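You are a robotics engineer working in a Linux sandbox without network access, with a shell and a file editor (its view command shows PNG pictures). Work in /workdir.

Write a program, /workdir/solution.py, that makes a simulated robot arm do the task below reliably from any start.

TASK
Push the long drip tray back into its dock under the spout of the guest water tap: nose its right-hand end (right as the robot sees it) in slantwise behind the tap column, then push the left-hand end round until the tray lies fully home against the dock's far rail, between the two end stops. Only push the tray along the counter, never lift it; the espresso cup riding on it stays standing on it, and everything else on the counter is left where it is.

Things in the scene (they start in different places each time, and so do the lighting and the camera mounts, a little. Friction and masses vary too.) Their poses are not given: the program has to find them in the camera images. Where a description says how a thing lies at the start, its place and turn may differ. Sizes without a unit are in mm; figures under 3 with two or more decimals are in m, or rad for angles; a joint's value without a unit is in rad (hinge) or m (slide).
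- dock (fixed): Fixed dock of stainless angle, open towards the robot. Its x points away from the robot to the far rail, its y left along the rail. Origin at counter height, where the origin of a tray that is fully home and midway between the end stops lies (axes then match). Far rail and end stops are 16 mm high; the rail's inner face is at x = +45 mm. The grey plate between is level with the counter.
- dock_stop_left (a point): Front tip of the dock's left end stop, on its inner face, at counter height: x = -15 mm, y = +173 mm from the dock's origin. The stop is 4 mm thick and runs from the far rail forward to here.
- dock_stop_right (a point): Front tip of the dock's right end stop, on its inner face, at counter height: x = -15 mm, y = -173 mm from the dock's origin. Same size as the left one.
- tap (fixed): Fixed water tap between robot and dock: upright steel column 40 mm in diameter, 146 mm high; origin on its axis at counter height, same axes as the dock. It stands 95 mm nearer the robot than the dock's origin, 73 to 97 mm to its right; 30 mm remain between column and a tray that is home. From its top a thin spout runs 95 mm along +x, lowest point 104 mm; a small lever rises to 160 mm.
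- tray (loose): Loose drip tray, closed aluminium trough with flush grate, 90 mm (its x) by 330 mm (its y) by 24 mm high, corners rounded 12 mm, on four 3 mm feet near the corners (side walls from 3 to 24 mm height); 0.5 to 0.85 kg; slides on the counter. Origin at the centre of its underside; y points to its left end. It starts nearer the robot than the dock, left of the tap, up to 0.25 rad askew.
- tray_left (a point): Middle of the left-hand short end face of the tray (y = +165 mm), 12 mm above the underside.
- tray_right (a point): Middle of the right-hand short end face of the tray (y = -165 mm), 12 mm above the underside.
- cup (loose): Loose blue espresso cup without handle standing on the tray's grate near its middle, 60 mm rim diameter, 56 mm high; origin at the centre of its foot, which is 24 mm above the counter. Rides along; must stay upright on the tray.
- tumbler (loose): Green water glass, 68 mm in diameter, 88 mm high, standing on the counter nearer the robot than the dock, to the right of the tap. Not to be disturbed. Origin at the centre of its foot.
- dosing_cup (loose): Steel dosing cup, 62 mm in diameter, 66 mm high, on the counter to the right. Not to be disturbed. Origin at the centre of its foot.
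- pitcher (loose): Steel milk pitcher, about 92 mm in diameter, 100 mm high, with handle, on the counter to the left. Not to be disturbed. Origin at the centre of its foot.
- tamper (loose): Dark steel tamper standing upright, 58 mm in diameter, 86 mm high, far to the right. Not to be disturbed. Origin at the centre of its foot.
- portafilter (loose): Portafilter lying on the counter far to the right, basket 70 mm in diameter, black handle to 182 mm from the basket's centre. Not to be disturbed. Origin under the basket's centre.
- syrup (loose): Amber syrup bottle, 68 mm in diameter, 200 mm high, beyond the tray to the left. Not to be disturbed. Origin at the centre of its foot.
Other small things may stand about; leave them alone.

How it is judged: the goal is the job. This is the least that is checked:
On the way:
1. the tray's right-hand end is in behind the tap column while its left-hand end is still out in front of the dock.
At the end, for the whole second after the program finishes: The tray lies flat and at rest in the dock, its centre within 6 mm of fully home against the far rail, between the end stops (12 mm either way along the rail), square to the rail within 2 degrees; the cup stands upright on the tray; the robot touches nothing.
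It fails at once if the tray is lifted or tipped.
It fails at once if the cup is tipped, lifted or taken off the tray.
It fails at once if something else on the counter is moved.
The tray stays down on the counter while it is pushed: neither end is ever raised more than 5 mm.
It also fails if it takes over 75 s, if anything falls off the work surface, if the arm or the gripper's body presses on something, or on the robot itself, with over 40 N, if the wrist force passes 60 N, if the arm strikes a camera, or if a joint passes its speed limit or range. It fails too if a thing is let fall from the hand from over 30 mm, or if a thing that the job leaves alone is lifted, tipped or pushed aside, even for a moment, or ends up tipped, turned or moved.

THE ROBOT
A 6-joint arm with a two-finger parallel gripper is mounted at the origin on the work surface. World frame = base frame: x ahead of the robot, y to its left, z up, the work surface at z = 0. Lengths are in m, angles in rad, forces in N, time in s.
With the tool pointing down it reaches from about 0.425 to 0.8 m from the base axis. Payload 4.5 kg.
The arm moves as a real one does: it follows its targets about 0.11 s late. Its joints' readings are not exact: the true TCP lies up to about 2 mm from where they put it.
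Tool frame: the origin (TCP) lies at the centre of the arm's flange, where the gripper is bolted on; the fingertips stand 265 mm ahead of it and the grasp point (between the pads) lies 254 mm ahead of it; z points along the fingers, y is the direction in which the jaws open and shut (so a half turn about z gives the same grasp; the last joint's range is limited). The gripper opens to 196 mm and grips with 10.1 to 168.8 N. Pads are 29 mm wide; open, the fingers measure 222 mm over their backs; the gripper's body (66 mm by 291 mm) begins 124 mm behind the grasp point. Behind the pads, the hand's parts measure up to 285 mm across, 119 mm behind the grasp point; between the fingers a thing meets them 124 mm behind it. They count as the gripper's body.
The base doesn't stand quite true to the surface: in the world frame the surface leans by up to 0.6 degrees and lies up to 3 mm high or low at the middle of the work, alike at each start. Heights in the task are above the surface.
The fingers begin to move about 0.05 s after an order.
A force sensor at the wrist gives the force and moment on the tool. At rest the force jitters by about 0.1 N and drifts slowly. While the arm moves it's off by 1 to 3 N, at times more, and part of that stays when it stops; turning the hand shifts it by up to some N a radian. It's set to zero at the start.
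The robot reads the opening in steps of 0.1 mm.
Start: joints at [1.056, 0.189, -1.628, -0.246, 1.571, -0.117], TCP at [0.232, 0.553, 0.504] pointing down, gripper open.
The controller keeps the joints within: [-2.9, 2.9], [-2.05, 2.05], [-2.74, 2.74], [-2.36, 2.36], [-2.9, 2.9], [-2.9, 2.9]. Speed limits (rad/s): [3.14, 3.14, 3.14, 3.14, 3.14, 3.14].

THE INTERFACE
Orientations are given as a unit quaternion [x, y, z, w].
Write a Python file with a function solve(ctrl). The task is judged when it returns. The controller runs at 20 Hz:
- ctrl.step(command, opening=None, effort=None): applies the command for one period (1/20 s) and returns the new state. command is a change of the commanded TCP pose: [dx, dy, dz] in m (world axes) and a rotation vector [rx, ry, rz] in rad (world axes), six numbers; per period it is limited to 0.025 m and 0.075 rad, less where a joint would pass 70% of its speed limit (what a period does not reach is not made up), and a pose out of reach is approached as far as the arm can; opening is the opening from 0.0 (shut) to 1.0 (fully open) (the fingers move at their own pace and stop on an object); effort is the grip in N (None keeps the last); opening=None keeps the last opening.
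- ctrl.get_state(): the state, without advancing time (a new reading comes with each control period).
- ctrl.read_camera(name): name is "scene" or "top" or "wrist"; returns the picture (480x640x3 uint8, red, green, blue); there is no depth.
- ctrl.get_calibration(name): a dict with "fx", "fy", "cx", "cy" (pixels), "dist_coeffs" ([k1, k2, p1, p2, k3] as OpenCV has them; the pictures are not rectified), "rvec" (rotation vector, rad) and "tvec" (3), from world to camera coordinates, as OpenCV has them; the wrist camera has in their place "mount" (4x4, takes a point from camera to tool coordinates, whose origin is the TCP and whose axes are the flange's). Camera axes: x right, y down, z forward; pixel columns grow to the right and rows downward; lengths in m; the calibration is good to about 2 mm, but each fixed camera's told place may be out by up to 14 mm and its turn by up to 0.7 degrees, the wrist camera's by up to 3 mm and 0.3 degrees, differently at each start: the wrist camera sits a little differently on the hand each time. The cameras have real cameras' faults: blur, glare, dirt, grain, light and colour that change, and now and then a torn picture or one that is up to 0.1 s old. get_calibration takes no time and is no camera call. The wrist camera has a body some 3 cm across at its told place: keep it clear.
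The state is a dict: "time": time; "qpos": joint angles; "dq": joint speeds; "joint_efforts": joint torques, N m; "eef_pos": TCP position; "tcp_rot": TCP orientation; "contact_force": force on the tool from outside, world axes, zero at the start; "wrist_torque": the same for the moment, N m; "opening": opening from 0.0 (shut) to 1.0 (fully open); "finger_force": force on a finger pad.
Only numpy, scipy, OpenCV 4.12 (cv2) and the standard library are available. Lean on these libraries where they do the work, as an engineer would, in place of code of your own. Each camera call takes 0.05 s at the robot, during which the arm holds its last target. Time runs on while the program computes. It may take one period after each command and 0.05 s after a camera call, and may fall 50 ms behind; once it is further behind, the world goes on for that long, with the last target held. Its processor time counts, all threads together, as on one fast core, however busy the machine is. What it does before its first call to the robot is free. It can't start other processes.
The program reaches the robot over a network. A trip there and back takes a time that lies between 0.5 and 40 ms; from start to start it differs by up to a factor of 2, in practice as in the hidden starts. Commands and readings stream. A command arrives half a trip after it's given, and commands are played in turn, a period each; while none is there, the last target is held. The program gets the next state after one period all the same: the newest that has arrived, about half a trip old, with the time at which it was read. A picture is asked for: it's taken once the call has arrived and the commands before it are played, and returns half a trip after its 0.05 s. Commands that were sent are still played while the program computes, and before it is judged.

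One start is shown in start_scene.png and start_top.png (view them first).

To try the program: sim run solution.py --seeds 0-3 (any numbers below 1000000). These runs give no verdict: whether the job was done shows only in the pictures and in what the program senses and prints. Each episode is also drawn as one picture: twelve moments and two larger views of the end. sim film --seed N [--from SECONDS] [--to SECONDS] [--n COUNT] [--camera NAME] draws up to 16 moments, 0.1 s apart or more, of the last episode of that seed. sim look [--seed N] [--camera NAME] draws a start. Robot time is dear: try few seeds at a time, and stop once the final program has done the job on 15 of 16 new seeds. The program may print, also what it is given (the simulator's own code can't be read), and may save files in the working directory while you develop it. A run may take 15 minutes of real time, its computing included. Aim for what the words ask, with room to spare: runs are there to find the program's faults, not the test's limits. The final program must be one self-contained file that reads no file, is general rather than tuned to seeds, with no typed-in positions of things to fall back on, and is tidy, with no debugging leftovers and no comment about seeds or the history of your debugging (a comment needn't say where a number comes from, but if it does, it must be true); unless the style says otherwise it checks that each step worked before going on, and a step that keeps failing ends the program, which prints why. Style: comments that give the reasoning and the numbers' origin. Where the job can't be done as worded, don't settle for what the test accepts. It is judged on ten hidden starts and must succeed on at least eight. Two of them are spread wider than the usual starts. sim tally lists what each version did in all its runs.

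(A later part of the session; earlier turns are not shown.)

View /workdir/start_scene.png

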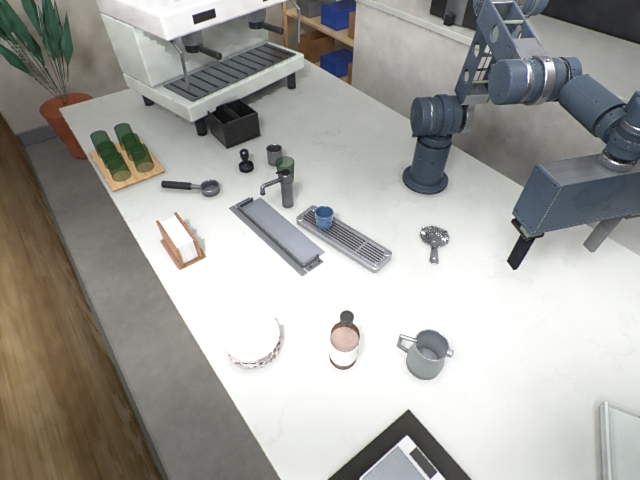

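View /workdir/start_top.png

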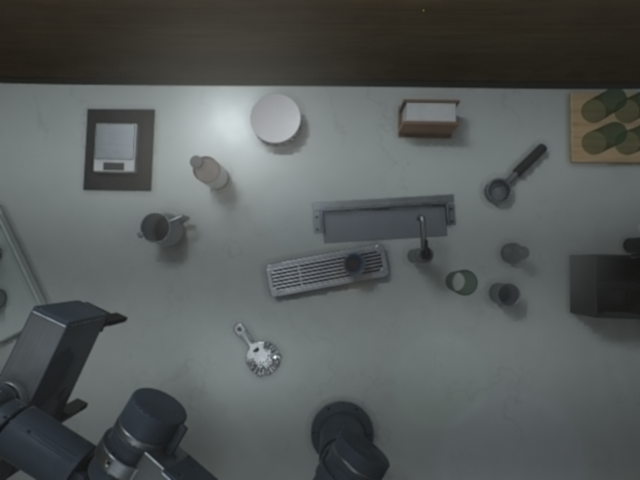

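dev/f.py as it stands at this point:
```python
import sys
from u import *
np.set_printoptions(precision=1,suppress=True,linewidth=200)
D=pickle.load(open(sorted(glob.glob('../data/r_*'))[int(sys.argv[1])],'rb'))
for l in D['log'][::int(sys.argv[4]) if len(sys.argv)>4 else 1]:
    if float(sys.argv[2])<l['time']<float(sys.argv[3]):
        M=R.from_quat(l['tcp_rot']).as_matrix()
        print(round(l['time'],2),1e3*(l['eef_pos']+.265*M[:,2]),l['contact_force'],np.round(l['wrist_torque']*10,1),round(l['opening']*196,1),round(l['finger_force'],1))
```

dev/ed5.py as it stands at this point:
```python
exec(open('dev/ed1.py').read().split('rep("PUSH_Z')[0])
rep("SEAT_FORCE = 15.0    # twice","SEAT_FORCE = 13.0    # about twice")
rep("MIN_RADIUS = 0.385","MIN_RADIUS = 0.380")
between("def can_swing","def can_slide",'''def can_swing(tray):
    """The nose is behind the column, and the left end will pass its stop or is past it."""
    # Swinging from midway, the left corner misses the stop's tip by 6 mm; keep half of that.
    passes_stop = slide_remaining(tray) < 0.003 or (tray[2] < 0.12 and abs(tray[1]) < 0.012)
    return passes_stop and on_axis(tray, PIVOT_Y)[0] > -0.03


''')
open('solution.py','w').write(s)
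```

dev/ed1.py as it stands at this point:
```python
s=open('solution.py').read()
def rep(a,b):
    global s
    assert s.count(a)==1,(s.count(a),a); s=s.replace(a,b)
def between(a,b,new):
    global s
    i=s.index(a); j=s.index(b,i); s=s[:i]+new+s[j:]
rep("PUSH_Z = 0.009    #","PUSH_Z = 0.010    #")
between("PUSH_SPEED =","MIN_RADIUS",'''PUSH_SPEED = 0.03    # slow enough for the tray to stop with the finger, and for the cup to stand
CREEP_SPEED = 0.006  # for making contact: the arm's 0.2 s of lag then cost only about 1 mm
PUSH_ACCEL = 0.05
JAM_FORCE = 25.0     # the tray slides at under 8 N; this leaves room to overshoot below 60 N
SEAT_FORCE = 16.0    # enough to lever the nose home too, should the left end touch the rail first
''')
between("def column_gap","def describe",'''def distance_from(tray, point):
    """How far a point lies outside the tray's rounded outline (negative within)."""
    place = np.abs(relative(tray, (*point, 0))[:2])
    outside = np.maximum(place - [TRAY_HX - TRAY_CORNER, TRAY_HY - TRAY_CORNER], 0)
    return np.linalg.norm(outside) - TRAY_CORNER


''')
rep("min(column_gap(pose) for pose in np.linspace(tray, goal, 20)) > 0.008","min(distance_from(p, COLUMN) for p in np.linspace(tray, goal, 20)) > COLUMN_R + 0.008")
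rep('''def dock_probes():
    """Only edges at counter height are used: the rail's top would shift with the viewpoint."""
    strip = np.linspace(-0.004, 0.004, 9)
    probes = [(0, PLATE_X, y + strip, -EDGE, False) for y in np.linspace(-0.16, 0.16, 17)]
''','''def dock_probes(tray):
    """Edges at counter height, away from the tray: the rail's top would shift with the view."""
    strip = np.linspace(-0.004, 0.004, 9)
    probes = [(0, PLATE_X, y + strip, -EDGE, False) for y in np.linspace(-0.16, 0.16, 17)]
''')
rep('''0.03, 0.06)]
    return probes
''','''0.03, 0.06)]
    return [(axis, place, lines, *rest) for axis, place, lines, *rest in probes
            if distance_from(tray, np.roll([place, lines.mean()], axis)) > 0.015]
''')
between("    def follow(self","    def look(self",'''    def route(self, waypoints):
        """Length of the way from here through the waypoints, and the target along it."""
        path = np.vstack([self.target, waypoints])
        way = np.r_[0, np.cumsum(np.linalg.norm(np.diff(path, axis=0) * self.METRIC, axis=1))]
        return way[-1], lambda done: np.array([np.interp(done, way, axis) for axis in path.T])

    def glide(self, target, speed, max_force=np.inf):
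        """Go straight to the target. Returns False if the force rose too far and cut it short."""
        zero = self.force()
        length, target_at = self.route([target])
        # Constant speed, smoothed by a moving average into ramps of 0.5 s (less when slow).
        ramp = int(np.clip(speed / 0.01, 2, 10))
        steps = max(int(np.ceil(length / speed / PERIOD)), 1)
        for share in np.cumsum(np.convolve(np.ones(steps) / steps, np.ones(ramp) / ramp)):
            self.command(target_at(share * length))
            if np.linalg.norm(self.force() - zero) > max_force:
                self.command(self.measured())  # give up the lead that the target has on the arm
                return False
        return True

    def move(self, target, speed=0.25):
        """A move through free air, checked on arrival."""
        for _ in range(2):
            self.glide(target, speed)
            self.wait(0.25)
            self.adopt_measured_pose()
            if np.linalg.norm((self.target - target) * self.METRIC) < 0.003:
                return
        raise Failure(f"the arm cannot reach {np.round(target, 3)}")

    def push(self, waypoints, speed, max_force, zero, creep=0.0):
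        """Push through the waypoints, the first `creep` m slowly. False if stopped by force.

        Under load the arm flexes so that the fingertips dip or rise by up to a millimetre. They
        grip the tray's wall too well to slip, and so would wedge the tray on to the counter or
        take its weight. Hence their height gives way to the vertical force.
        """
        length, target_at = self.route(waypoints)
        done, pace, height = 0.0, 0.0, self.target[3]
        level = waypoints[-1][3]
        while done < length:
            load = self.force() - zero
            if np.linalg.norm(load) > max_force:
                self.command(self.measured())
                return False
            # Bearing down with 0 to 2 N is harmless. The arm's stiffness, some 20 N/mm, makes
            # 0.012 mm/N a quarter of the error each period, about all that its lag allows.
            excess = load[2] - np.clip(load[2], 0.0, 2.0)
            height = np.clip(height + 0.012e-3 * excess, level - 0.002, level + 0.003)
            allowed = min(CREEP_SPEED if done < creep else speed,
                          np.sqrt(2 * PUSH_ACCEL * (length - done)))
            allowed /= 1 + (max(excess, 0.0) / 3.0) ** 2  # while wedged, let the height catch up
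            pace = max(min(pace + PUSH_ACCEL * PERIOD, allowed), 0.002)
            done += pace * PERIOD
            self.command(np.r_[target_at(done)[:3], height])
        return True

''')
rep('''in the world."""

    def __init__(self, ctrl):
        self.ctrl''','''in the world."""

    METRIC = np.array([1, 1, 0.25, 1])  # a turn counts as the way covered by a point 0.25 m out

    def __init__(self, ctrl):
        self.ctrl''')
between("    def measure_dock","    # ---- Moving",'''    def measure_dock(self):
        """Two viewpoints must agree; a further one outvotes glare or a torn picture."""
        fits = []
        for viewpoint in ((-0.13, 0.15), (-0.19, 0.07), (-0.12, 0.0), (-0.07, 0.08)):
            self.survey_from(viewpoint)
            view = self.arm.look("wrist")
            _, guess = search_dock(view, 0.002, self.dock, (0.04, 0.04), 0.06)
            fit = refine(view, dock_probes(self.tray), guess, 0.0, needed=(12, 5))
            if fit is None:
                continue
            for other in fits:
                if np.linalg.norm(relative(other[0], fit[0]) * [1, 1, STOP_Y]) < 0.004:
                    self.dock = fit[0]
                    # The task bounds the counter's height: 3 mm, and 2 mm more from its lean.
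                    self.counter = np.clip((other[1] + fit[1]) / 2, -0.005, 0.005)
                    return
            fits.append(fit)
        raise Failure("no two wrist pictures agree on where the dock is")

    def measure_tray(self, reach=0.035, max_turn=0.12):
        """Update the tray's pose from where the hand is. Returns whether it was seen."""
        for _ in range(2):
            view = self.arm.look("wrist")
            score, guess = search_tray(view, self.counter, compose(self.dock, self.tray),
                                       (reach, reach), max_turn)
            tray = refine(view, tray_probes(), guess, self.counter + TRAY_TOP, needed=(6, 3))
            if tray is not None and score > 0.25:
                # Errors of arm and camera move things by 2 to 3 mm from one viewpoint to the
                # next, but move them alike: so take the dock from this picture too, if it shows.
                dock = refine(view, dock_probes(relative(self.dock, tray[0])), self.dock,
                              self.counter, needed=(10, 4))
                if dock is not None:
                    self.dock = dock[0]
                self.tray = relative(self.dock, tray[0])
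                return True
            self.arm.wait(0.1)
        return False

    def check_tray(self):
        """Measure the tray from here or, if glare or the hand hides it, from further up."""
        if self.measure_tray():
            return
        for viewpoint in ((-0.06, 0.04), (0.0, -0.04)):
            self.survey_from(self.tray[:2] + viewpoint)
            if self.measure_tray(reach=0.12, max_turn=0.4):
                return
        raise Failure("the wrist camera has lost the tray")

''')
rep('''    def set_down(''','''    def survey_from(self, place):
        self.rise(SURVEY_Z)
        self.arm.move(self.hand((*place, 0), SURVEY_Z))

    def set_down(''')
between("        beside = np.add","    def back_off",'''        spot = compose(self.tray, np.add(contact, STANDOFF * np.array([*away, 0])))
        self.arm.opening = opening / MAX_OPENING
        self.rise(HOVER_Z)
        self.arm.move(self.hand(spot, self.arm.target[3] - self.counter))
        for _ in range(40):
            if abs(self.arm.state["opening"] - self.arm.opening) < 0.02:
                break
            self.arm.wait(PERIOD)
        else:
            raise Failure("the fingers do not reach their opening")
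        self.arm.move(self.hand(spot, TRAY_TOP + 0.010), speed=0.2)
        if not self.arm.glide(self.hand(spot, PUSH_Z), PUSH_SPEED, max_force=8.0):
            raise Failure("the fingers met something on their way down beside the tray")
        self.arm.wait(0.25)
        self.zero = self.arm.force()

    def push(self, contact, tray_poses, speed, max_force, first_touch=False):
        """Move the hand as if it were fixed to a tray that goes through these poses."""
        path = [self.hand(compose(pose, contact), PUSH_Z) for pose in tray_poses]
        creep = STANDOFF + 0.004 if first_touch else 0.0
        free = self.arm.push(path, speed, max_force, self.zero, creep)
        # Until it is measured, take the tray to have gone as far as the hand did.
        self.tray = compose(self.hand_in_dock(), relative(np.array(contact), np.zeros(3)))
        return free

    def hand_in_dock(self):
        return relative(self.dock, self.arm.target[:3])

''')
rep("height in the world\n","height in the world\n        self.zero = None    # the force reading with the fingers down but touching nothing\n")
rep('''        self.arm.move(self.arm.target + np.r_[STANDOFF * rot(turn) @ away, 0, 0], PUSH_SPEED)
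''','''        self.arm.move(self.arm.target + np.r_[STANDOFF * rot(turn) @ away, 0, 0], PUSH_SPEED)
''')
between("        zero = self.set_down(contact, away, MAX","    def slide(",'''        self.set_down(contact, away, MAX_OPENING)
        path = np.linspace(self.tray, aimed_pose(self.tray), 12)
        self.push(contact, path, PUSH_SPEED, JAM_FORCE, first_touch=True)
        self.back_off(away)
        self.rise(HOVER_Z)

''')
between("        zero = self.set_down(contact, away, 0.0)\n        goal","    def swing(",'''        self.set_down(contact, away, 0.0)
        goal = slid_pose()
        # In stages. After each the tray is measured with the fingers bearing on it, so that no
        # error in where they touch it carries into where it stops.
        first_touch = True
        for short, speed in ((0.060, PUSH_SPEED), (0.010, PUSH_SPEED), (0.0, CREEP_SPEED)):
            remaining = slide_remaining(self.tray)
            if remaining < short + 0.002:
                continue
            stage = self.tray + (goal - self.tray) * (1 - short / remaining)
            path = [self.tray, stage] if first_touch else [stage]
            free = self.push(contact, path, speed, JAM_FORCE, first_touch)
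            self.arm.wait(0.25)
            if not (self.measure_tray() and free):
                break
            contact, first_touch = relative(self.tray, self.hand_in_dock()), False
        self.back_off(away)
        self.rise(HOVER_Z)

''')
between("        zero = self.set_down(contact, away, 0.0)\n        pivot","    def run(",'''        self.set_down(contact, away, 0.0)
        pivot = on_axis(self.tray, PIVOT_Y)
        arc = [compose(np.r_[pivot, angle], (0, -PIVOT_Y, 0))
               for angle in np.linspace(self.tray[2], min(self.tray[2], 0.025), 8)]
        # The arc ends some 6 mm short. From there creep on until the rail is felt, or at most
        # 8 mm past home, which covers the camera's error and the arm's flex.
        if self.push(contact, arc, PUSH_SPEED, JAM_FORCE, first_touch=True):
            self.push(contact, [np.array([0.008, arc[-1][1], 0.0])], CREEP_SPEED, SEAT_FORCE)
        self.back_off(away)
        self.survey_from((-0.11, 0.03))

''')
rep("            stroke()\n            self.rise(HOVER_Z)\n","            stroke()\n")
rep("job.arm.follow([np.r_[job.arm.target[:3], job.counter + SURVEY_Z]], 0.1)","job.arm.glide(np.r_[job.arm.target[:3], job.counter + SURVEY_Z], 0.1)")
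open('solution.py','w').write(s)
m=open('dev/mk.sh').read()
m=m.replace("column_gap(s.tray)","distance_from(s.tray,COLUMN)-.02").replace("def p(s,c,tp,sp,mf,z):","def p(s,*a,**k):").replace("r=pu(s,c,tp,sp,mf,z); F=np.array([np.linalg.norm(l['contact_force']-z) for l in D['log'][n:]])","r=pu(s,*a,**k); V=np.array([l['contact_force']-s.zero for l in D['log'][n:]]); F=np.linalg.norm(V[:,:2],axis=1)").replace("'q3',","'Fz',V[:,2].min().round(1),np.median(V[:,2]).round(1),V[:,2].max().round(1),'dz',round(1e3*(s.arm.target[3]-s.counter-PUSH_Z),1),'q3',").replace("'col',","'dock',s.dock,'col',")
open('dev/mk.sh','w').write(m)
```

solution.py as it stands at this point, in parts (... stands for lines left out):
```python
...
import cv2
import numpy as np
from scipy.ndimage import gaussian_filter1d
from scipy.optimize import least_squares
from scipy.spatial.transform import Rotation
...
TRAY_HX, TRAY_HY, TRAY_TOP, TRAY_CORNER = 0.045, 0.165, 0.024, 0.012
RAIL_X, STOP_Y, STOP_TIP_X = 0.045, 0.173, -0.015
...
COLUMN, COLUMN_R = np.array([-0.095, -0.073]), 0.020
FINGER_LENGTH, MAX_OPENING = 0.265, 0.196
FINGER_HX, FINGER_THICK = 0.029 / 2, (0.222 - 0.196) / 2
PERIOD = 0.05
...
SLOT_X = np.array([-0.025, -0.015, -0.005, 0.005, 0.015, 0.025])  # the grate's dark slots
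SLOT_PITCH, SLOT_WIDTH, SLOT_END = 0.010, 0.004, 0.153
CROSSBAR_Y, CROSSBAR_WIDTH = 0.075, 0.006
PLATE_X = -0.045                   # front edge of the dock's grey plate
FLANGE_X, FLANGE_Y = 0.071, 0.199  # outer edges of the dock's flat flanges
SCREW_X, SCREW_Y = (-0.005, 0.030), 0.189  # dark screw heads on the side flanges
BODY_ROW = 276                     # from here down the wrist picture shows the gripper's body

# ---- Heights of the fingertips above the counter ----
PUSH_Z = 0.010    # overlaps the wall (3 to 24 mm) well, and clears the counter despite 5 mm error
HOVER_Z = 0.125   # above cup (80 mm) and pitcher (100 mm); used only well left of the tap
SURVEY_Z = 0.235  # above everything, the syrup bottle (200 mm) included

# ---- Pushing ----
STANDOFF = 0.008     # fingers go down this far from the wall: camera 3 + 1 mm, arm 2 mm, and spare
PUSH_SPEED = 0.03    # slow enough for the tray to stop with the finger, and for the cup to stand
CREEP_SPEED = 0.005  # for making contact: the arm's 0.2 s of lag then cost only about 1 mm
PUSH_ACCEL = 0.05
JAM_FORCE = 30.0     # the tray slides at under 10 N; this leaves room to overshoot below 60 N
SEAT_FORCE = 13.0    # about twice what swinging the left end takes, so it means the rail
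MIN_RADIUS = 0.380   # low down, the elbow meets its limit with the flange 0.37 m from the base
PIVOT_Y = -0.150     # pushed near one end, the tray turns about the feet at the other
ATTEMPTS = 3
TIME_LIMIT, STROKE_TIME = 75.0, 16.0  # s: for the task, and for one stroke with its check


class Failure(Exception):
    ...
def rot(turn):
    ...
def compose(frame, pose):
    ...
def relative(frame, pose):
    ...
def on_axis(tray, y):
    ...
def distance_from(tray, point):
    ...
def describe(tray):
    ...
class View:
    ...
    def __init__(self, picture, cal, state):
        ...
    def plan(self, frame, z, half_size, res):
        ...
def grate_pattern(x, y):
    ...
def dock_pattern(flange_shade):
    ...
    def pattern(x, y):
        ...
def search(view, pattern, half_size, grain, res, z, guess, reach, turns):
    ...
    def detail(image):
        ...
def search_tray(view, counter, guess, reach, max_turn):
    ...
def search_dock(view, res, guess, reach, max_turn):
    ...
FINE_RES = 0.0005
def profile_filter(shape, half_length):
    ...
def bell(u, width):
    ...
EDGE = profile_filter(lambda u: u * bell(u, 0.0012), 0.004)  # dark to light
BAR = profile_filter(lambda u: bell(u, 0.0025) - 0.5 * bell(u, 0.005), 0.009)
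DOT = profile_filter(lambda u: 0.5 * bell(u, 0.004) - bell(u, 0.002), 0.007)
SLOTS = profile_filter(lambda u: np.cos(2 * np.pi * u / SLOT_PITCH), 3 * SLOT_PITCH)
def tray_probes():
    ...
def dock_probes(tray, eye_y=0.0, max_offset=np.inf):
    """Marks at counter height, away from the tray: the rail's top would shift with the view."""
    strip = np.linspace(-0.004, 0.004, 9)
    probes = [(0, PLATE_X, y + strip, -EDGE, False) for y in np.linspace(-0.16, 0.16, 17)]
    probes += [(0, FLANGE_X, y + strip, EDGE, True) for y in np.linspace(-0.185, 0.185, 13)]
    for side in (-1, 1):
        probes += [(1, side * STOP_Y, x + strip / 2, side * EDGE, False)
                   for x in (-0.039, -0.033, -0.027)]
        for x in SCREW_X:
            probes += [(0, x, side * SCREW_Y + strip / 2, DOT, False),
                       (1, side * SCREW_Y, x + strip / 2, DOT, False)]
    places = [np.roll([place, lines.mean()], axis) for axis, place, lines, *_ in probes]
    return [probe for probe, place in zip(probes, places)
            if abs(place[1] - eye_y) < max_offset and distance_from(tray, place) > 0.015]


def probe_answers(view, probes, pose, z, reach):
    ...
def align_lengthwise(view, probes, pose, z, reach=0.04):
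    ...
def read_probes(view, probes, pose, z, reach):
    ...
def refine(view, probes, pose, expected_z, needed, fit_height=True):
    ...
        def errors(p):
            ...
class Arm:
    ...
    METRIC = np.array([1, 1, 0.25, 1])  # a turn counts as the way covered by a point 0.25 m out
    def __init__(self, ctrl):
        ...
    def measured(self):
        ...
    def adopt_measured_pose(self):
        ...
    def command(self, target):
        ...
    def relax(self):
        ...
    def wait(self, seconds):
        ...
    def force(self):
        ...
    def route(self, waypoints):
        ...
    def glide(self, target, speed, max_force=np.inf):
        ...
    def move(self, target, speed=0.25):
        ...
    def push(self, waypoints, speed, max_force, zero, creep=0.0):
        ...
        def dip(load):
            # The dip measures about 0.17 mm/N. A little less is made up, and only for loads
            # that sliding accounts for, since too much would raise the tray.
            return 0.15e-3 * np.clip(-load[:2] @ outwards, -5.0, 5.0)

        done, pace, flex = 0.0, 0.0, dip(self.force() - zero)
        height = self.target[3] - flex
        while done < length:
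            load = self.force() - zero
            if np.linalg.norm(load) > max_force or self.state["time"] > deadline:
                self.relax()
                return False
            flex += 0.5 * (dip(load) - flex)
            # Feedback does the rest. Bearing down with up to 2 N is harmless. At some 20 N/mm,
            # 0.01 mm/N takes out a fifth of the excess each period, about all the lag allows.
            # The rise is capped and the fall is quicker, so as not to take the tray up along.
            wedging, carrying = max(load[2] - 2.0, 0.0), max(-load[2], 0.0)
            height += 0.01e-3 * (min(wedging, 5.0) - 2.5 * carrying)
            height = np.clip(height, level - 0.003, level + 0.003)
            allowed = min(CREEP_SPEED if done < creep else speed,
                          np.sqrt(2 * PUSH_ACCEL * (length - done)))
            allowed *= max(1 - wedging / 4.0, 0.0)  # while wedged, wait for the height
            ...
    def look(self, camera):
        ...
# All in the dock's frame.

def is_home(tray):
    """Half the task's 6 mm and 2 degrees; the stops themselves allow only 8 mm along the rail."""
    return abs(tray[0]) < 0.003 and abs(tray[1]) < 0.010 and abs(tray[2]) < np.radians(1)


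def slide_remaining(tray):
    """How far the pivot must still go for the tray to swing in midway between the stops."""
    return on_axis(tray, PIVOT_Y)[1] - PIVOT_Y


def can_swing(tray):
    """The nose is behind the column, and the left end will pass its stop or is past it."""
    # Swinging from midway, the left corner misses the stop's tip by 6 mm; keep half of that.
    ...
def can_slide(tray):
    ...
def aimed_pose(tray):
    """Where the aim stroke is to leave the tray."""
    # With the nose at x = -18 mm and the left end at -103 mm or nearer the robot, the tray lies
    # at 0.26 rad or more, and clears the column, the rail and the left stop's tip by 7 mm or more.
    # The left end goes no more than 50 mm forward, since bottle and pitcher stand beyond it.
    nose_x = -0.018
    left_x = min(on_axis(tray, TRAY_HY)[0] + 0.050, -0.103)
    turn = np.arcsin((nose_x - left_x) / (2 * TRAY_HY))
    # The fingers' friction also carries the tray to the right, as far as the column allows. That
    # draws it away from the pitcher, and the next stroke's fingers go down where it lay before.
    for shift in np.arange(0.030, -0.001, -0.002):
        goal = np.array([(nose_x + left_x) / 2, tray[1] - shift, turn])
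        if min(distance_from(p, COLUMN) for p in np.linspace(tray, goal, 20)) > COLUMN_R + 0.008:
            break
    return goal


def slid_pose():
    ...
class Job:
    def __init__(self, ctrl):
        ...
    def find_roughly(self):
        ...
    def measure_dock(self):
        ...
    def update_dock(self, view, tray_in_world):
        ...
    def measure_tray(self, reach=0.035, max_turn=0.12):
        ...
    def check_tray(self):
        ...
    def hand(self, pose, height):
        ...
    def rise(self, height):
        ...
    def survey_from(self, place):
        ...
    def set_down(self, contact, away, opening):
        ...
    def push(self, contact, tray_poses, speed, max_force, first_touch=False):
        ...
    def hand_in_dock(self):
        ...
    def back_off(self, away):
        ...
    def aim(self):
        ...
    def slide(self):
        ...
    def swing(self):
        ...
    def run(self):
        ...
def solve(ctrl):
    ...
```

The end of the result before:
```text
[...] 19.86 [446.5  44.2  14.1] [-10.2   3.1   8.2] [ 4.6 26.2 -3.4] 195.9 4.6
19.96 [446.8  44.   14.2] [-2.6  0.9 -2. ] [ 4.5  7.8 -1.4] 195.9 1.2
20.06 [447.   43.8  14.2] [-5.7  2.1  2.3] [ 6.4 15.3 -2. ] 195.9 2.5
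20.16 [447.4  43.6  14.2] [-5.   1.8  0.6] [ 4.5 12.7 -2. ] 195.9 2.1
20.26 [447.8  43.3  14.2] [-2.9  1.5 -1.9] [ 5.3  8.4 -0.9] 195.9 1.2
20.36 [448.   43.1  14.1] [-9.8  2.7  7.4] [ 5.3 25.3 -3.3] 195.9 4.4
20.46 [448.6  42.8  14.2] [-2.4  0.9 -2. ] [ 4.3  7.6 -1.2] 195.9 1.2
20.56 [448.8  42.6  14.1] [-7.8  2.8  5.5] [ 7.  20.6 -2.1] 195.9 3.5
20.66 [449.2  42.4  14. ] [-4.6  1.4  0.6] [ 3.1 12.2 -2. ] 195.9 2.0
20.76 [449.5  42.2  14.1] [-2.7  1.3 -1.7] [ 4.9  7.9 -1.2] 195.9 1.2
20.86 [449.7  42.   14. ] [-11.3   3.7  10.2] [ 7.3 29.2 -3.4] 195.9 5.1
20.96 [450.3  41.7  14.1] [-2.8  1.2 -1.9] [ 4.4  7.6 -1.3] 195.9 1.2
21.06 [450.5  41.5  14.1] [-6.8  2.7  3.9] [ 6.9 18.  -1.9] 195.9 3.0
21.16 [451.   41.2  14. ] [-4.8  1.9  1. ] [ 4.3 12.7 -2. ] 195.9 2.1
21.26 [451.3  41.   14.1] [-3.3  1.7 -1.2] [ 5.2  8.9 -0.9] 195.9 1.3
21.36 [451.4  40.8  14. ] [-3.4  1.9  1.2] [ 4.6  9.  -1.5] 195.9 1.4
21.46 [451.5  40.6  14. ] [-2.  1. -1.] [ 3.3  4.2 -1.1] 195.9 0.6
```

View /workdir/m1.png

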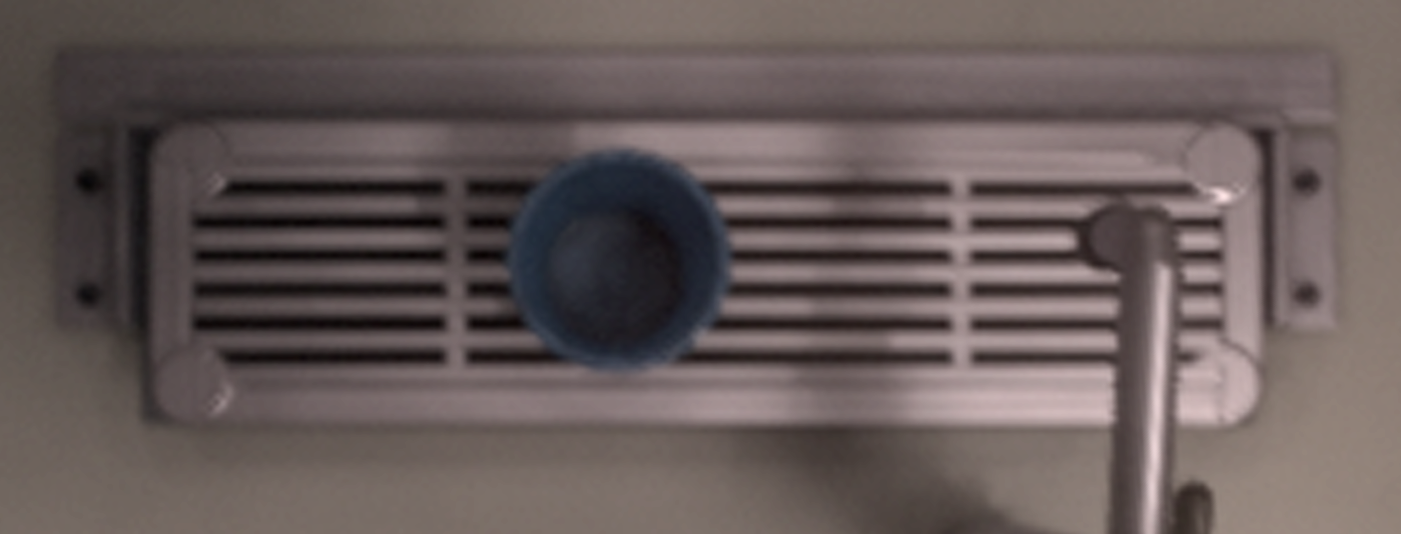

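```bash
cd /workdir/dev; cat > sim1.py <<'E'
import numpy as np
def run(mu,delay,W,czz,decay,gup,gdn,band,slow,slope,seed=0):
    rng=np.random.default_rng(seed); C=np.array([[.30,-.17],[-.17,czz]]); K=np.linalg.inv(C)   # F=(push,down) = K@(x over, z under)
    cmd=[np.zeros(2)]*10; act=np.zeros(2); xt=8.; done=pace=flex=h=0; F=np.zeros(2); zc=None; out=[]
    for k in range(400):
        L=F+rng.normal(0,.25,2)
        d=.15*np.clip(L[0],-5,5); flex+=(.5 if abs(d)>abs(flex) else decay)*(d-flex)
        w=max(L[1]-band,0); c=max(-L[1],0); h=np.clip(h+gup*min(w,5)-gdn*c,-3,3)
        al=(5 if done<12 else 30)*max(1-w/slow,0); pace=min(pace+2.5,al); done+=pace*.05
        cmd.append(np.array([done,h+flex])); act+=.7*(cmd[-delay]-act); lift=0
        if act[0]>xt:
            if zc is None: zc=act[1]
            u=zc+slope*(xt-8)-act[1]; Cm=np.array([[.30,-.17],[-.17,czz]])
            F=np.linalg.solve(Cm,[act[0]-xt,u])
            if F[1]<-.4*W: F[1]=-.4*W; F[0]=max((act[0]-xt+.17*F[1])/.30,0)
            if F[0]>mu*(W*.7+F[1]):
                den=czz-.17*mu; fz=(u+.17*mu*W*.7)/den if den>.004 else -9
                fz=min(max(fz,-.4*W),F[1]); F=np.array([mu*(W*.7+fz),fz]); xt=max(xt,act[0]-(.30*F[0]-.17*F[1]))
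            lift=max(-.17*F[0]+czz*F[1]-u,0) if F[1]<=-.399*W else 0
        else: F=np.zeros(2)
        out.append((*F,lift))
        if done>80: break
    o=np.array(out); return k*.05,np.hypot(o[:,0],o[:,1]).max(),o[:,2].max()
for name,p in dict(now=(.5,.01,.025,2,4),slowdecay=(.03,.01,.025,2,4),latch=(0,.01,.025,2,4),b=(.03,.01,.015,2,4),c=(.03,.01,.015,3,6),d=(.02,.008,.012,3,8),e=(0,.01,.015,3,6),f=(0,.01,.01,3,8)).items():
    R=np.array([run(mu,dl,W,czz,*p,sl) for mu in(.5,.7,.8,.9) for dl in(3,4,5) for W in(6,9) for czz in(.15,.18) for sl in(-.01,0,.01)])
    print(name,'time',np.percentile(R[:,0],[50,90,100]).round(1),'F',np.percentile(R[:,1],[50,90,100]).round(1),'lift',np.percentile(R[:,2],[50,90,100]).round(2))
E
python3 sim1.py
```

```text
now time [11.6 19.3 20. ] F [18.2 47.  64. ] lift [0.11 0.32 0.47]
slowdecay time [ 5.8 15.7 20. ] F [11.4 44.9 94.9] lift [0.11 0.32 0.51]
latch time [ 5.8 15.1 20. ] F [ 11.8  44.3 113.3] lift [0.1  0.31 0.55]
b time [ 5.6 11.9 16.9] F [ 11.2  46.8 112.2] lift [0.11 0.34 0.56]
c time [ 5.2 10.5 16.4] F [ 11.5  52.4 112.5] lift [0.1  0.35 0.55]
d time [ 5.1  9.3 15.3] F [ 11.5  54.7 113.7] lift [0.07 0.31 0.52]
e time [ 5.2  9.8 15.4] F [ 11.9  56.9 114.7] lift [0.08 0.33 0.54]
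f time [ 5.1  7.7 12. ] F [ 11.8  68.4 114. ] lift [0.08 0.34 0.55]
```

```bash
cd /workdir/dev; sed -i '/^for name/,$d' sim1.py; cat >> sim1.py <<'E'
for mu,czz in((.6,.15),(.75,.15),(.82,.15),(.9,.15)):
  print('mu',mu)
  for name,p in dict(now=(.5,.01,.025,2,4),slowdecay=(.03,.01,.025,2,4),c=(.03,.01,.015,3,6),d=(.02,.008,.012,3,8),g=(.02,.01,.012,3,5),f=(0,.01,.01,3,8)).items():
    R=np.array([run(mu,dl,W,czz,*p,sl) for dl in(2,3,4) for W in(6,9) for sl in(-.01,0,.01)])
    print('  ',name,'time',np.percentile(R[:,0],[50,100]).round(1),'F',np.percentile(R[:,1],[50,100]).round(1),'lift',np.percentile(R[:,2],[50,100]).round(2))
E
python3 sim1.py
```

```text
mu 0.6
   now time [ 7.2 13.4] F [11.4 14.5] lift [0.06 0.28]
   slowdecay time [5.4 6.1] F [11.  14.4] lift [0.09 0.3 ]
   c time [5.  5.6] F [11.  14.3] lift [0.07 0.28]
   d time [5.  5.4] F [11.  14.2] lift [0.05 0.26]
   g time [5.  5.6] F [11.  14.2] lift [0.07 0.29]
   f time [5.  5.4] F [11.4 14.7] lift [0.06 0.27]
mu 0.75
   now time [16.7 19.2] F [28.4 39.3] lift [0.08 0.32]
   slowdecay time [ 6.5 12.6] F [11.4 21.8] lift [0.06 0.32]
   c time [5.4 7.6] F [11.5 14.7] lift [0.09 0.32]
   d time [5.1 5.6] F [11.5 14.7] lift [0.07 0.29]
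   g time [5.2 6. ] F [11.5 14.7] lift [0.08 0.32]
   f time [5.1 5.5] F [11.8 15.1] lift [0.08 0.31]
mu 0.82
   now time [19.7 20. ] F [32.2 50.7] lift [0.14 0.3 ]
   slowdecay time [16.4 18.5] F [31.2 49.1] lift [0.1  0.32]
   c time [ 9.3 11.6] F [18.8 31.6] lift [0.09 0.32]
   d time [5.6 9.8] F [15.7 26.3] lift [0.09 0.28]
   g time [ 8. 11.] F [15.3 26.1] lift [0.08 0.32]
   f time [5.2 9. ] F [15.1 23.3] lift [0.09 0.3 ]
mu 0.9
   now time [20. 20.] F [28.2 44.8] lift [0.25 0.42]
   slowdecay time [19.9 20. ] F [39.6 67.9] lift [0.22 0.37]
   c time [13.5 16.8] F [51.7 87.7] lift [0.26 0.47]
   d time [12.8 16.2] F [52.8 90.8] lift [0.24 0.43]
   g time [11.6 16.6] F [54.3 89.9] lift [0.27 0.48]
   f time [ 9.9 14.2] F [67.7 91.9] lift [0.29 0.46]
```

```bash
cd /workdir; cat > dev/ed8.py <<'E'
exec(open('dev/ed1.py').read().split('rep("PUSH_Z')[0])
between("            flex += 0.5 *","            height = np.clip",'''            # Making up the dip lowers the load. Were it taken back as fast, the arm would chatter.
            flex += (0.5 if abs(dip(load)) > abs(flex) else 0.02) * (dip(load) - flex)
            # Feedback does the rest. Bearing down with up to 3 N is harmless. At some 20 N/mm,
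            # 0.008 mm/N takes out a sixth of the excess each period, about all the lag allows.
            # The rise is capped and the fall is quicker, so as not to take the tray up along.
            wedging, carrying = max(load[2] - 3.0, 0.0), max(-load[2], 0.0)
            height += 0.008e-3 * (min(wedging, 5.0) - 1.5 * carrying)
''')
rep("max(1 - wedging / 4.0, 0.0)","max(1 - wedging / 7.0, 0.0)")
rep("SEAT_FORCE = 13.0 ","SEAT_FORCE = 15.0 ")
between('    """Half the task\'s 6 mm',"\n\ndef slide_remaining",'''    """The task allows 6 mm, 12 mm and 2 degrees; the rest is kept for the camera's error."""
    return abs(tray[0]) < 0.004 and abs(tray[1]) < 0.010 and abs(tray[2]) < np.radians(1)
''')
open('solution.py','w').write(s)
E
python3 dev/ed8.py; awk 'length>100' solution.py; sh dev/mk.sh; sim run dev/rec.py --seeds 1004 | grep -v look| cut -c1-150; sim run dev/rec.py --seeds 44 | grep -v look | cut -c1-150; cd dev; python3 f.py -2 12.4 16.5 2
```

```text
seed 1004: ran (51.29 s, 0.91 s of it while the program computed)
  peaks (forces smoothed over 0.04 s; joint_speed as a share of its limit): {'wrist_N': 16.28, 'joint_speed': 0.36}
  printed:
      dock [ 0.5841 -0.1305 -0.04  ] [ 0.5875 -0.1093 -0.0298] 0.005 3
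    tray starts at x -127.4 mm, y 153.6 mm, 6.2 deg
      t=16.0 push True F med/max 3.0 13.1 Fz -2.7 -0.3 10.0 dz -0.0 q3 -2.629
    after aim: tray at x -65.9 mm, y 125.6 mm, 15.0 deg
      t=26.8 push True F med/max 3.2 8.1 Fz -2.8 0.0 2.2 dz -0.7 q3 -2.376
      t=29.5 push True F med/max 5.5 9.3 Fz -1.1 -0.4 2.5 dz -1.0 q3 -2.376
      t=31.5 push True F med/max 5.3 6.2 Fz -0.7 -0.4 -0.1 dz -1.0 q3 -2.358
    after slide: tray at x -33.4 mm, y -3.9 mm, 12.3 deg
      t=43.2 push True F med/max 0.5 13.1 Fz -2.3 -0.2 10.4 dz 0.1 q3 -2.411
      t=45.8 push False F med/max 3.7 13.8 Fz -0.5 -0.0 9.0 dz -0.4 q3 -2.256
    after swing: tray at x -0.4 mm, y -1.2 mm, -0.1 deg
    done: the tray is home
seed 1004 drawn, picture: /workdir/pics/film_22_1004.png
1 run
seed 44: ran (51.63 s, 0.76 s of it while the program computed)
  peaks (forces smoothed over 0.04 s; joint_speed as a share of its limit): {'wrist_N': 17.18, 'joint_speed': 0.36}
  printed:
      dock [ 0.5912 -0.0411  0.12  ] [ 0.5774 -0.0395  0.1229] 0.005 3
    tray starts at x -130.7 mm, y 167.1 mm, 13.1 deg
      t=15.4 push True F med/max 4.8 13.8 Fz -3.3 -0.1 10.7 dz 0.6 q3 -2.695
    after aim: tray at x -72.1 mm, y 140.6 mm, 17.6 deg
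      t=26.8 push True F med/max 5.5 9.7 Fz -4.3 -0.2 3.5 dz -0.9 q3 -2.485
      t=29.5 push True F med/max 7.7 9.0 Fz -1.8 -0.8 -0.2 dz -1.4 q3 -2.474
      t=31.7 push True F med/max 7.8 8.8 Fz -0.8 -0.1 0.4 dz -1.5 q3 -2.439
    after slide: tray at x -34.3 mm, y -4.4 mm, 12.4 deg
      t=43.5 push True F med/max 2.7 14.8 Fz -0.2 1.0 10.5 dz 0.9 q3 -2.476
      t=46.2 push False F med/max 7.2 14.5 Fz 1.5 1.9 9.5 dz -0.6 q3 -2.325
    after swing: tray at x -0.5 mm, y -1.2 mm, -0.1 deg
    done: the tray is home
seed 44 drawn, picture: /workdir/pics/film_23_44.png
1 run
12.46 [405.3  71.5  14.8] [-0.3 -0.1  0.1] [ 0.1 -0.1 -0. ] 196.1 0.0
12.56 [405.6  71.3  14.8] [-0.4  0.1 -0.1] [ 0.1 -0.1 -0. ] 196.1 0.0
12.66 [405.9  71.1  14.7] [-2.9  1.5  2.3] [ 1.6  7.1 -2.6] 195.9 1.3
12.76 [405.9  70.9  14.6] [-9.1  3.3  7.3] [ 2.5 22.7 -8.5] 195.9 4.2
12.86 [406.1  70.5  14.4] [-7.3  2.5  5.4] [ 1.6 19.5 -7.3] 195.9 3.6
12.96 [406.7  70.1  14.5] [-2.7  0.8 -1.8] [ 4.4  7.1 -2.4] 195.9 1.2
13.06 [407.3  69.8  14.8] [-2.9  0.3 -1.8] [ 3.1  6.8 -2.4] 195.9 1.1
13.16 [408.5  69.3  15.3] [-2.3 -0.1 -2.1] [ 3.1  6.9 -2.4] 196.1 1.1
13.26 [409.7  68.7  15.4] [-2.7  0.3 -2.1] [ 4.2  6.7 -2.2] 195.9 1.0
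13.36 [411.2  67.8  15.4] [-2.5  1.2 -1.6] [ 5.   7.6 -2.4] 195.9 1.2
13.46 [413.   66.7  15.3] [-5.7  2.3  2.6] [ 7.4 16.  -2.5] 195.9 2.7
13.56 [415.1  65.3  15.3] [-4.3  2.   0.8] [ 6.8 12.4 -1.8] 195.9 2.1
13.66 [417.3  63.8  15.3] [-4.2  1.9 -0.2] [ 6.6 11.2 -1.5] 195.9 1.8
13.76 [419.5  62.3  15.3] [-3.8  2.4 -0.2] [ 6.8 11.2 -1.5] 195.9 1.8
13.86 [421.8  60.8  15.3] [-4.   2.3  0.1] [ 7.1 11.4 -1.4] 195.9 1.9
13.96 [424.   59.3  15.3] [-3.7  1.8  0. ] [ 7.2 11.2 -1.5] 195.9 1.8
14.06 [426.3  57.7  15.2] [-2.7  1.6 -0.2] [ 7.2  9.  -1.1] 195.9 1.4
14.16 [428.5  56.1  15.2] [-2.7  1.4 -0.9] [ 7.   9.  -1.1] 195.9 1.4
14.26 [430.7  54.6  15.2] [-2.9  1.3 -1.1] [ 7.   9.2 -1.2] 195.9 1.4
14.36 [432.9  53.1  15.2] [-3.8  1.9 -1. ] [ 7.1 10.1 -1.3] 195.9 1.6
14.46 [435.2  51.7  15.1] [-3.4  1.6 -0.4] [ 7.1 10.8 -1.5] 195.9 1.7
14.56 [437.4  50.2  15.1] [-3.8  1.2  0.1] [ 7.4 11.1 -1.5] 195.9 1.8
14.66 [439.6  48.7  15.1] [-3.5  1.7  0.2] [ 7.4 10.9 -1.4] 195.9 1.7
14.76 [441.9  47.2  15.1] [-3.4  1.2 -0.7] [ 7.3  9.7 -1.1] 195.9 1.5
14.86 [444.1  45.7  15. ] [-3.3  1.5 -0.5] [ 7.2 10.1 -1.3] 195.9 1.5
14.96 [446.3  44.2  15. ] [-3.7  1.9 -0.5] [ 7.1 10.2 -1.3] 195.9 1.5
15.06 [448.5  42.7  15. ] [-3.5  1.6 -0.4] [ 7.2 10.3 -1.3] 195.9 1.5
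15.16 [450.8  41.3  15. ] [-3.   1.7 -0.4] [ 7.2 10.1 -1.2] 195.9 1.5
15.26 [453.   39.8  15. ] [-3.1  1.8 -0.2] [ 7.   9.9 -1.2] 195.9 1.5
15.36 [455.3  38.3  14.9] [-4.   2.  -0.2] [ 7.1 10.2 -1.3] 195.9 1.5
15.46 [457.5  36.8  14.9] [-3.4  1.  -0.4] [ 7.2  9.9 -1.1] 195.9 1.5
15.56 [459.7  35.4  14.9] [-3.8  1.5 -0.7] [ 6.9  9.7 -1.1] 195.9 1.4
15.66 [461.7  34.   14.9] [-3.   1.7 -0.9] [ 6.9  9.7 -1. ] 195.9 1.4
15.76 [463.4  32.9  14.9] [-3.6  1.5 -0.4] [ 6.9 10.4 -1.2] 195.9 1.6
15.86 [464.7  32.1  14.9] [-3.6  1.8 -0.1] [ 6.9 10.7 -1.2] 195.9 1.6
15.96 [465.5  31.5  14.8] [-4.   1.4  0.4] [ 7.  11.3 -1.3] 195.9 1.7
16.06 [465.8  31.1  14.9] [-0.5  0.  -0.2] [ 0.6  0.3 -0. ] 195.9 0.0
16.16 [465.6  30.5  14.9] [ 0.8 -0.2 -0.2] [ 0.1 -0.7 -0.1] 196.1 0.0
16.26 [463.2  30.1  14.5] [-0.2 -0.1 -0.2] [ 0.2 -0.2 -0. ] 196.1 0.0
16.36 [460.4  29.6  14.5] [-0.1  0.2 -0.1] [0.1 0.2 0. ] 196.1 0.0
16.46 [458.4  29.2  14.5] [-0.5 -0.2 -0.4] [-0.1  0.4 -0. ] 196.1 0.0
```

```bash
cd /workdir; cat > dev/ed9.py <<'E'
exec(open('dev/ed1.py').read().split('rep("PUSH_Z')[0])
rep("at 0.26 rad or more, and clears the column, the rail and the left stop's tip by 7 mm or more.","at 0.26 rad or more and runs clear between the column and the left stop's tip.")
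rep('''    """Marks at counter height, away from the tray: the rail's top would shift with the view."""
''','''    """Marks clear of the tray and within `max_offset` of `eye_y` along the rail.

    All lie at counter height: the rail's top would shift with the viewpoint.
    """
''')
rep("# fingers go down this far from the wall: camera 3 + 1 mm, arm 2 mm, and spare","# fingers go down this far from the wall; camera and arm err by up to 6 mm")
open('solution.py','w').write(s)
E
python3 dev/ed9.py; awk 'length>100' solution.py; sim run solution.py --seeds 2000-2007 | grep -v "printed\|drawn"
```

```text
seed 2000: ran (51.15 s, 0.53 s of it while the program computed)
  peaks (forces smoothed over 0.04 s; joint_speed as a share of its limit): {'wrist_N': 16.03, 'joint_speed': 0.35}
    tray starts at x -130.7 mm, y 161.8 mm, -6.0 deg
    after aim: tray at x -58.7 mm, y 132.2 mm, 13.1 deg
    after slide: tray at x -32.6 mm, y -3.4 mm, 12.5 deg
    after swing: tray at x -1.1 mm, y -0.9 mm, 0.1 deg
    done: the tray is home
seed 2001: ran (50.49 s, 0.68 s of it while the program computed)
  peaks (forces smoothed over 0.04 s; joint_speed as a share of its limit): {'wrist_N': 18.55, 'joint_speed': 0.34}
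    tray starts at x -122.1 mm, y 151.8 mm, 14.0 deg
    after aim: tray at x -68.4 mm, y 123.4 mm, 16.3 deg
    after slide: tray at x -32.8 mm, y -3.6 mm, 12.7 deg
    after swing: tray at x 0.1 mm, y -1.0 mm, -0.1 deg
    done: the tray is home
seed 2002: ran (50.05 s, 0.68 s of it while the program computed)
  peaks (forces smoothed over 0.04 s; joint_speed as a share of its limit): {'wrist_N': 15.69, 'joint_speed': 0.35}
    tray starts at x -134.3 mm, y 173.8 mm, 12.8 deg
    after aim: tray at x -69.8 mm, y 146.6 mm, 18.0 deg
    after slide: tray at x -32.4 mm, y -3.5 mm, 12.7 deg
    after swing: tray at x 0.4 mm, y -0.4 mm, -0.0 deg
    done: the tray is home
seed 2003: ran (51.54 s, 0.47 s of it while the program computed)
  peaks (forces smoothed over 0.04 s; joint_speed as a share of its limit): {'wrist_N': 15.96, 'joint_speed': 0.36}
    tray starts at x -133.0 mm, y 153.7 mm, -8.3 deg
    after aim: tray at x -57.4 mm, y 123.8 mm, 11.5 deg
    after slide: tray at x -32.8 mm, y -3.2 mm, 12.6 deg
    after swing: tray at x 0.1 mm, y -0.3 mm, -0.0 deg
    done: the tray is home
seed 2004: ran (49.43 s, 0.4 s of it while the program computed)
  peaks (forces smoothed over 0.04 s; joint_speed as a share of its limit): {'wrist_N': 16.48, 'joint_speed': 0.36}
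    tray starts at x -128.2 mm, y 149.9 mm, 5.7 deg
    after aim: tray at x -60.8 mm, y 121.4 mm, 15.2 deg
    after slide: tray at x -32.7 mm, y -3.7 mm, 12.6 deg
    after swing: tray at x -0.4 mm, y -0.6 mm, 0.2 deg
    done: the tray is home
seed 2005: ran (49.02 s, 0.7 s of it while the program computed)
  peaks (forces smoothed over 0.04 s; joint_speed as a share of its limit): {'wrist_N': 16.63, 'joint_speed': 0.36}
    tray starts at x -124.6 mm, y 144.4 mm, 8.2 deg
    after aim: tray at x -61.1 mm, y 114.6 mm, 15.0 deg
    after slide: tray at x -31.8 mm, y -3.8 mm, 12.6 deg
    after swing: tray at x -0.7 mm, y -0.5 mm, 0.1 deg
    done: the tray is home
seed 2006: ran (51.43 s, 0.54 s of it while the program computed)
  peaks (forces smoothed over 0.04 s; joint_speed as a share of its limit): {'wrist_N': 16.39, 'joint_speed': 0.35}
    tray starts at x -129.5 mm, y 176.2 mm, 2.2 deg
    after aim: tray at x -63.4 mm, y 148.4 mm, 15.0 deg
    after slide: tray at x -32.8 mm, y -4.0 mm, 12.5 deg
    after swing: tray at x 0.1 mm, y -1.2 mm, -0.1 deg
    done: the tray is home
seed 2007: ran (50.9 s, 0.62 s of it while the program computed)
  peaks (forces smoothed over 0.04 s; joint_speed as a share of its limit): {'wrist_N': 16.18, 'joint_speed': 0.36}
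    tray starts at x -136.2 mm, y 166.7 mm, 6.8 deg
    after aim: tray at x -64.9 mm, y 137.5 mm, 15.3 deg
    after slide: tray at x -32.6 mm, y -3.8 mm, 12.5 deg
    after swing: tray at x -0.5 mm, y -1.3 mm, -0.0 deg
    done: the tray is home
8 run
```

```bash
cd /workdir; sim run solution.py --seeds 2008-2015 | grep -v "printed\|drawn"; python3 -c "
import cv2,glob,numpy as np
o=[]
for s in range(2000,2016):
  im=cv2.imread(glob.glob(f'pics/film_*_{s}.png')[0]); a=cv2.resize(im[745:945,100:560],(460,200)); cv2.putText(a,str(s),(5,190),0,.6,(0,0,255),2); o.append(a)
cv2.imwrite('m.png',np.vstack([np.hstack(o[i*4:i*4+4]) for i in range(4)]))"; sim film --seed 2000 --n 2 --camera top; sim tally | tail -12
```

View /workdir/m.png

```text
seed 2008: ran (50.28 s, 0.54 s of it while the program computed)
  peaks (forces smoothed over 0.04 s; joint_speed as a share of its limit): {'wrist_N': 17.71, 'joint_speed': 0.35}
    tray starts at x -120.0 mm, y 147.2 mm, 11.8 deg
    after aim: tray at x -64.5 mm, y 119.7 mm, 15.0 deg
    after slide: tray at x -32.4 mm, y -3.7 mm, 12.7 deg
    after swing: tray at x -0.1 mm, y -1.0 mm, 0.1 deg
    done: the tray is home
seed 2009: ran (51.07 s, 0.59 s of it while the program computed)
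  peaks (forces smoothed over 0.04 s; joint_speed as a share of its limit): {'wrist_N': 15.74, 'joint_speed': 0.34}
    tray starts at x -132.1 mm, y 168.3 mm, 2.1 deg
    after aim: tray at x -65.2 mm, y 139.9 mm, 15.0 deg
    after slide: tray at x -31.6 mm, y -3.4 mm, 12.8 deg
    after swing: tray at x 0.7 mm, y -1.3 mm, 0.2 deg
    done: the tray is home
seed 2010: ran (50.95 s, 0.68 s of it while the program computed)
  peaks (forces smoothed over 0.04 s; joint_speed as a share of its limit): {'wrist_N': 16.49, 'joint_speed': 0.33}
    tray starts at x -122.2 mm, y 150.4 mm, 0.3 deg
    after aim: tray at x -62.3 mm, y 122.7 mm, 15.0 deg
    after slide: tray at x -32.3 mm, y -3.7 mm, 12.8 deg
    after swing: tray at x -0.8 mm, y 0.1 mm, 0.2 deg
    done: the tray is home
seed 2011: ran (50.37 s, 0.69 s of it while the program computed)
  peaks (forces smoothed over 0.04 s; joint_speed as a share of its limit): {'wrist_N': 17.01, 'joint_speed': 0.34}
    tray starts at x -120.4 mm, y 145.4 mm, -3.4 deg
    after aim: tray at x -59.6 mm, y 115.4 mm, 13.7 deg
    after slide: tray at x -34.4 mm, y -3.7 mm, 12.5 deg
    after swing: tray at x -1.8 mm, y -0.2 mm, -0.1 deg
    done: the tray is home
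seed 2012: ran (49.16 s, 0.64 s of it while the program computed)
  peaks (forces smoothed over 0.04 s; joint_speed as a share of its limit): {'wrist_N': 16.2, 'joint_speed': 0.36}
    tray starts at x -129.2 mm, y 146.6 mm, -3.1 deg
    after aim: tray at x -62.7 mm, y 117.9 mm, 14.8 deg
    after slide: tray at x -33.6 mm, y -2.1 mm, 13.0 deg
    after swing: tray at x 0.0 mm, y 0.6 mm, 0.0 deg
    done: the tray is home
seed 2013: ran (51.43 s, 0.75 s of it while the program computed)
  peaks (forces smoothed over 0.04 s; joint_speed as a share of its limit): {'wrist_N': 16.85, 'joint_speed': 0.35}
    tray starts at x -119.2 mm, y 174.3 mm, -3.8 deg
    after aim: tray at x -57.9 mm, y 143.6 mm, 13.2 deg
    after slide: tray at x -32.7 mm, y -3.7 mm, 12.5 deg
    after swing: tray at x -0.8 mm, y -0.4 mm, 0.1 deg
    done: the tray is home
seed 2014: ran (51.6 s, 0.38 s of it while the program computed)
  peaks (forces smoothed over 0.04 s; joint_speed as a share of its limit): {'wrist_N': 17.58, 'joint_speed': 0.34}
    tray starts at x -122.3 mm, y 166.4 mm, -4.0 deg
    after aim: tray at x -58.8 mm, y 137.3 mm, 13.6 deg
    after slide: tray at x -32.7 mm, y -4.2 mm, 12.7 deg
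    after swing: tray at x 1.1 mm, y -1.0 mm, -0.0 deg
    done: the tray is home
seed 2015: ran (50.74 s, 0.72 s of it while the program computed)
  peaks (forces smoothed over 0.04 s; joint_speed as a share of its limit): {'wrist_N': 16.82, 'joint_speed': 0.35}
    tray starts at x -122.1 mm, y 152.8 mm, 9.6 deg
    after aim: tray at x -63.6 mm, y 124.3 mm, 14.7 deg
    after slide: tray at x -32.6 mm, y -3.6 mm, 12.2 deg
    after swing: tray at x -1.0 mm, y -1.8 mm, -0.0 deg
    done: the tray is home
8 run
picture: /workdir/pics/part_0_2000.png
version 1, dev/p0.py: 1 runs, on seeds 0; peak wrist force 0 N, highest fall 0 mm, largest shift of a thing to be left alone 0 mm
version 2, dev/p1.py: 2 runs, on seeds 0-1; peak wrist force 6 N, highest fall 0 mm, largest shift of a thing to be left alone 0 mm
version 3, dev/rec.py: 2 runs, on seeds 0,12; peak wrist force 46 N, highest fall 0 mm, largest shift of a thing to be left alone 0 mm
version 4, dev/rec.py: 1 runs, on seeds 12; peak wrist force 1 N, highest fall 0 mm, largest shift of a thing to be left alone 0 mm
version 5, dev/rec.py: 1 runs, on seeds 12; peak wrist force 18 N, highest fall 0 mm, largest shift of a thing to be left alone 0 mm
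version 6, dev/rec.py: 3 runs, on seeds 24,28,44; peak wrist force 25 N, highest fall 0 mm, largest shift of a thing to be left alone 0 mm
version 7, dev/rec.py: 2 runs, on seeds 44,51; peak wrist force 18 N, highest fall 0 mm, largest shift of a thing to be left alone 0 mm
version 8, dev/wide.py: 1 runs, on seeds 48; peak wrist force 15 N, highest fall 0 mm, largest shift of a thing to be left alone 0 mm
version 9, solution.py: 6 runs, on seeds 1000-1005; peak wrist force 22 N, highest fall 0 mm, largest shift of a thing to be left alone 0 mm
version 10, dev/rec.py: 2 runs, on seeds 1001,1004; peak wrist force 16 N, highest fall 0 mm, largest shift of a thing to be left alone 0 mm
version 11, dev/rec.py: 2 runs, on seeds 44,1004; peak wrist force 17 N, highest fall 0 mm, largest shift of a thing to be left alone 0 mm
version 12, solution.py as it stands: 16 runs, on seeds 2000-2015; peak wrist force 19 N, highest fall 0 mm, largest shift of a thing to be left alone 0 mm
```

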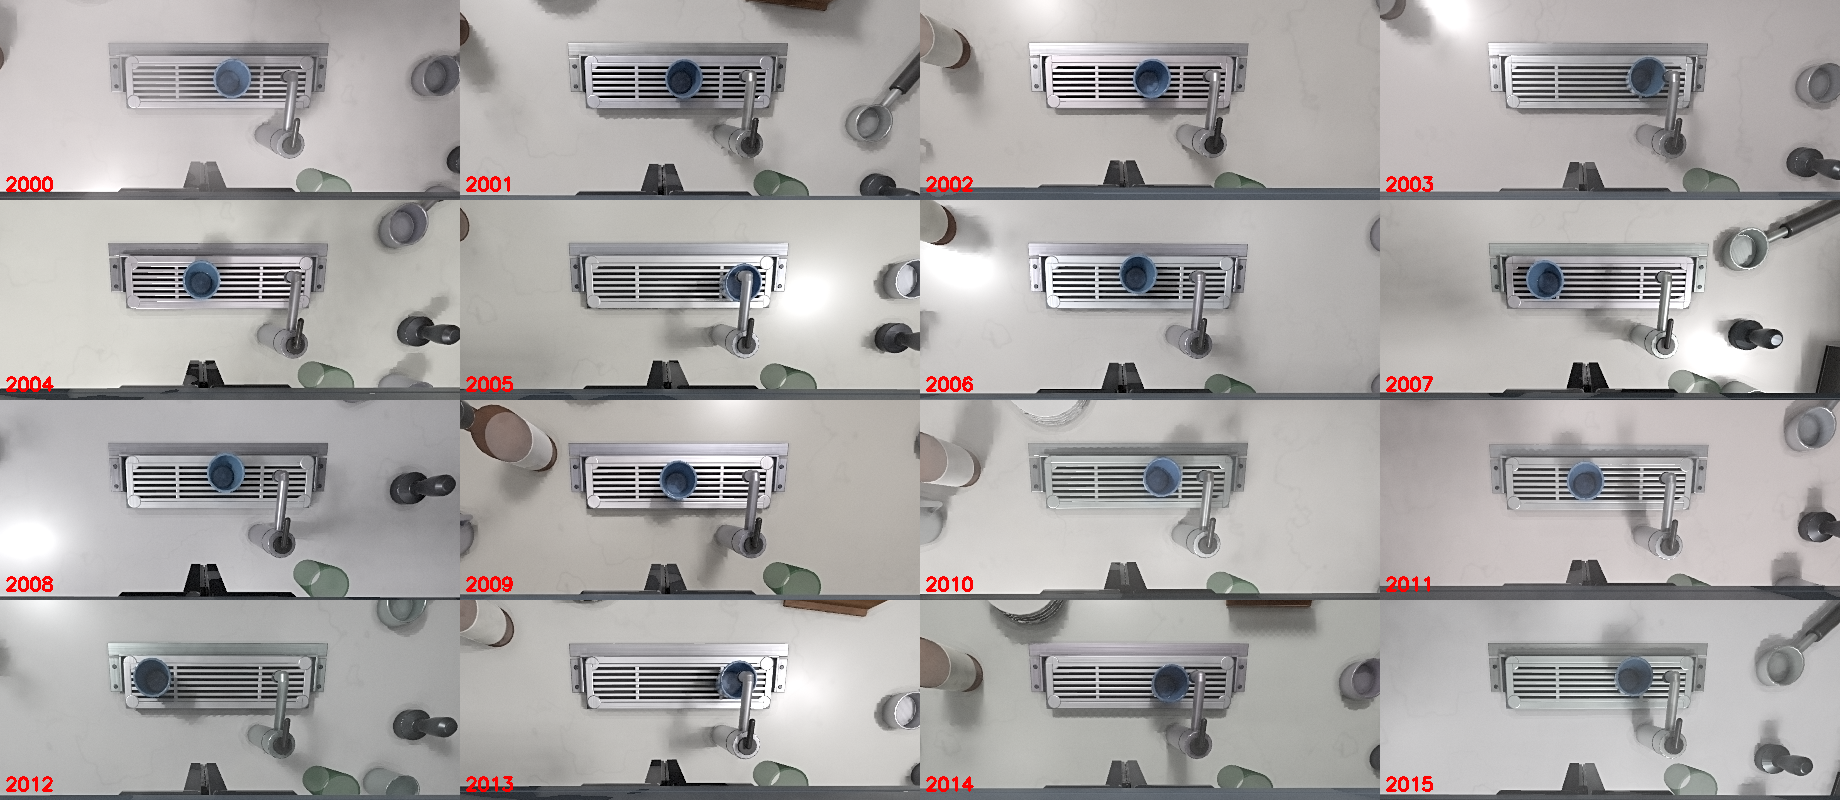

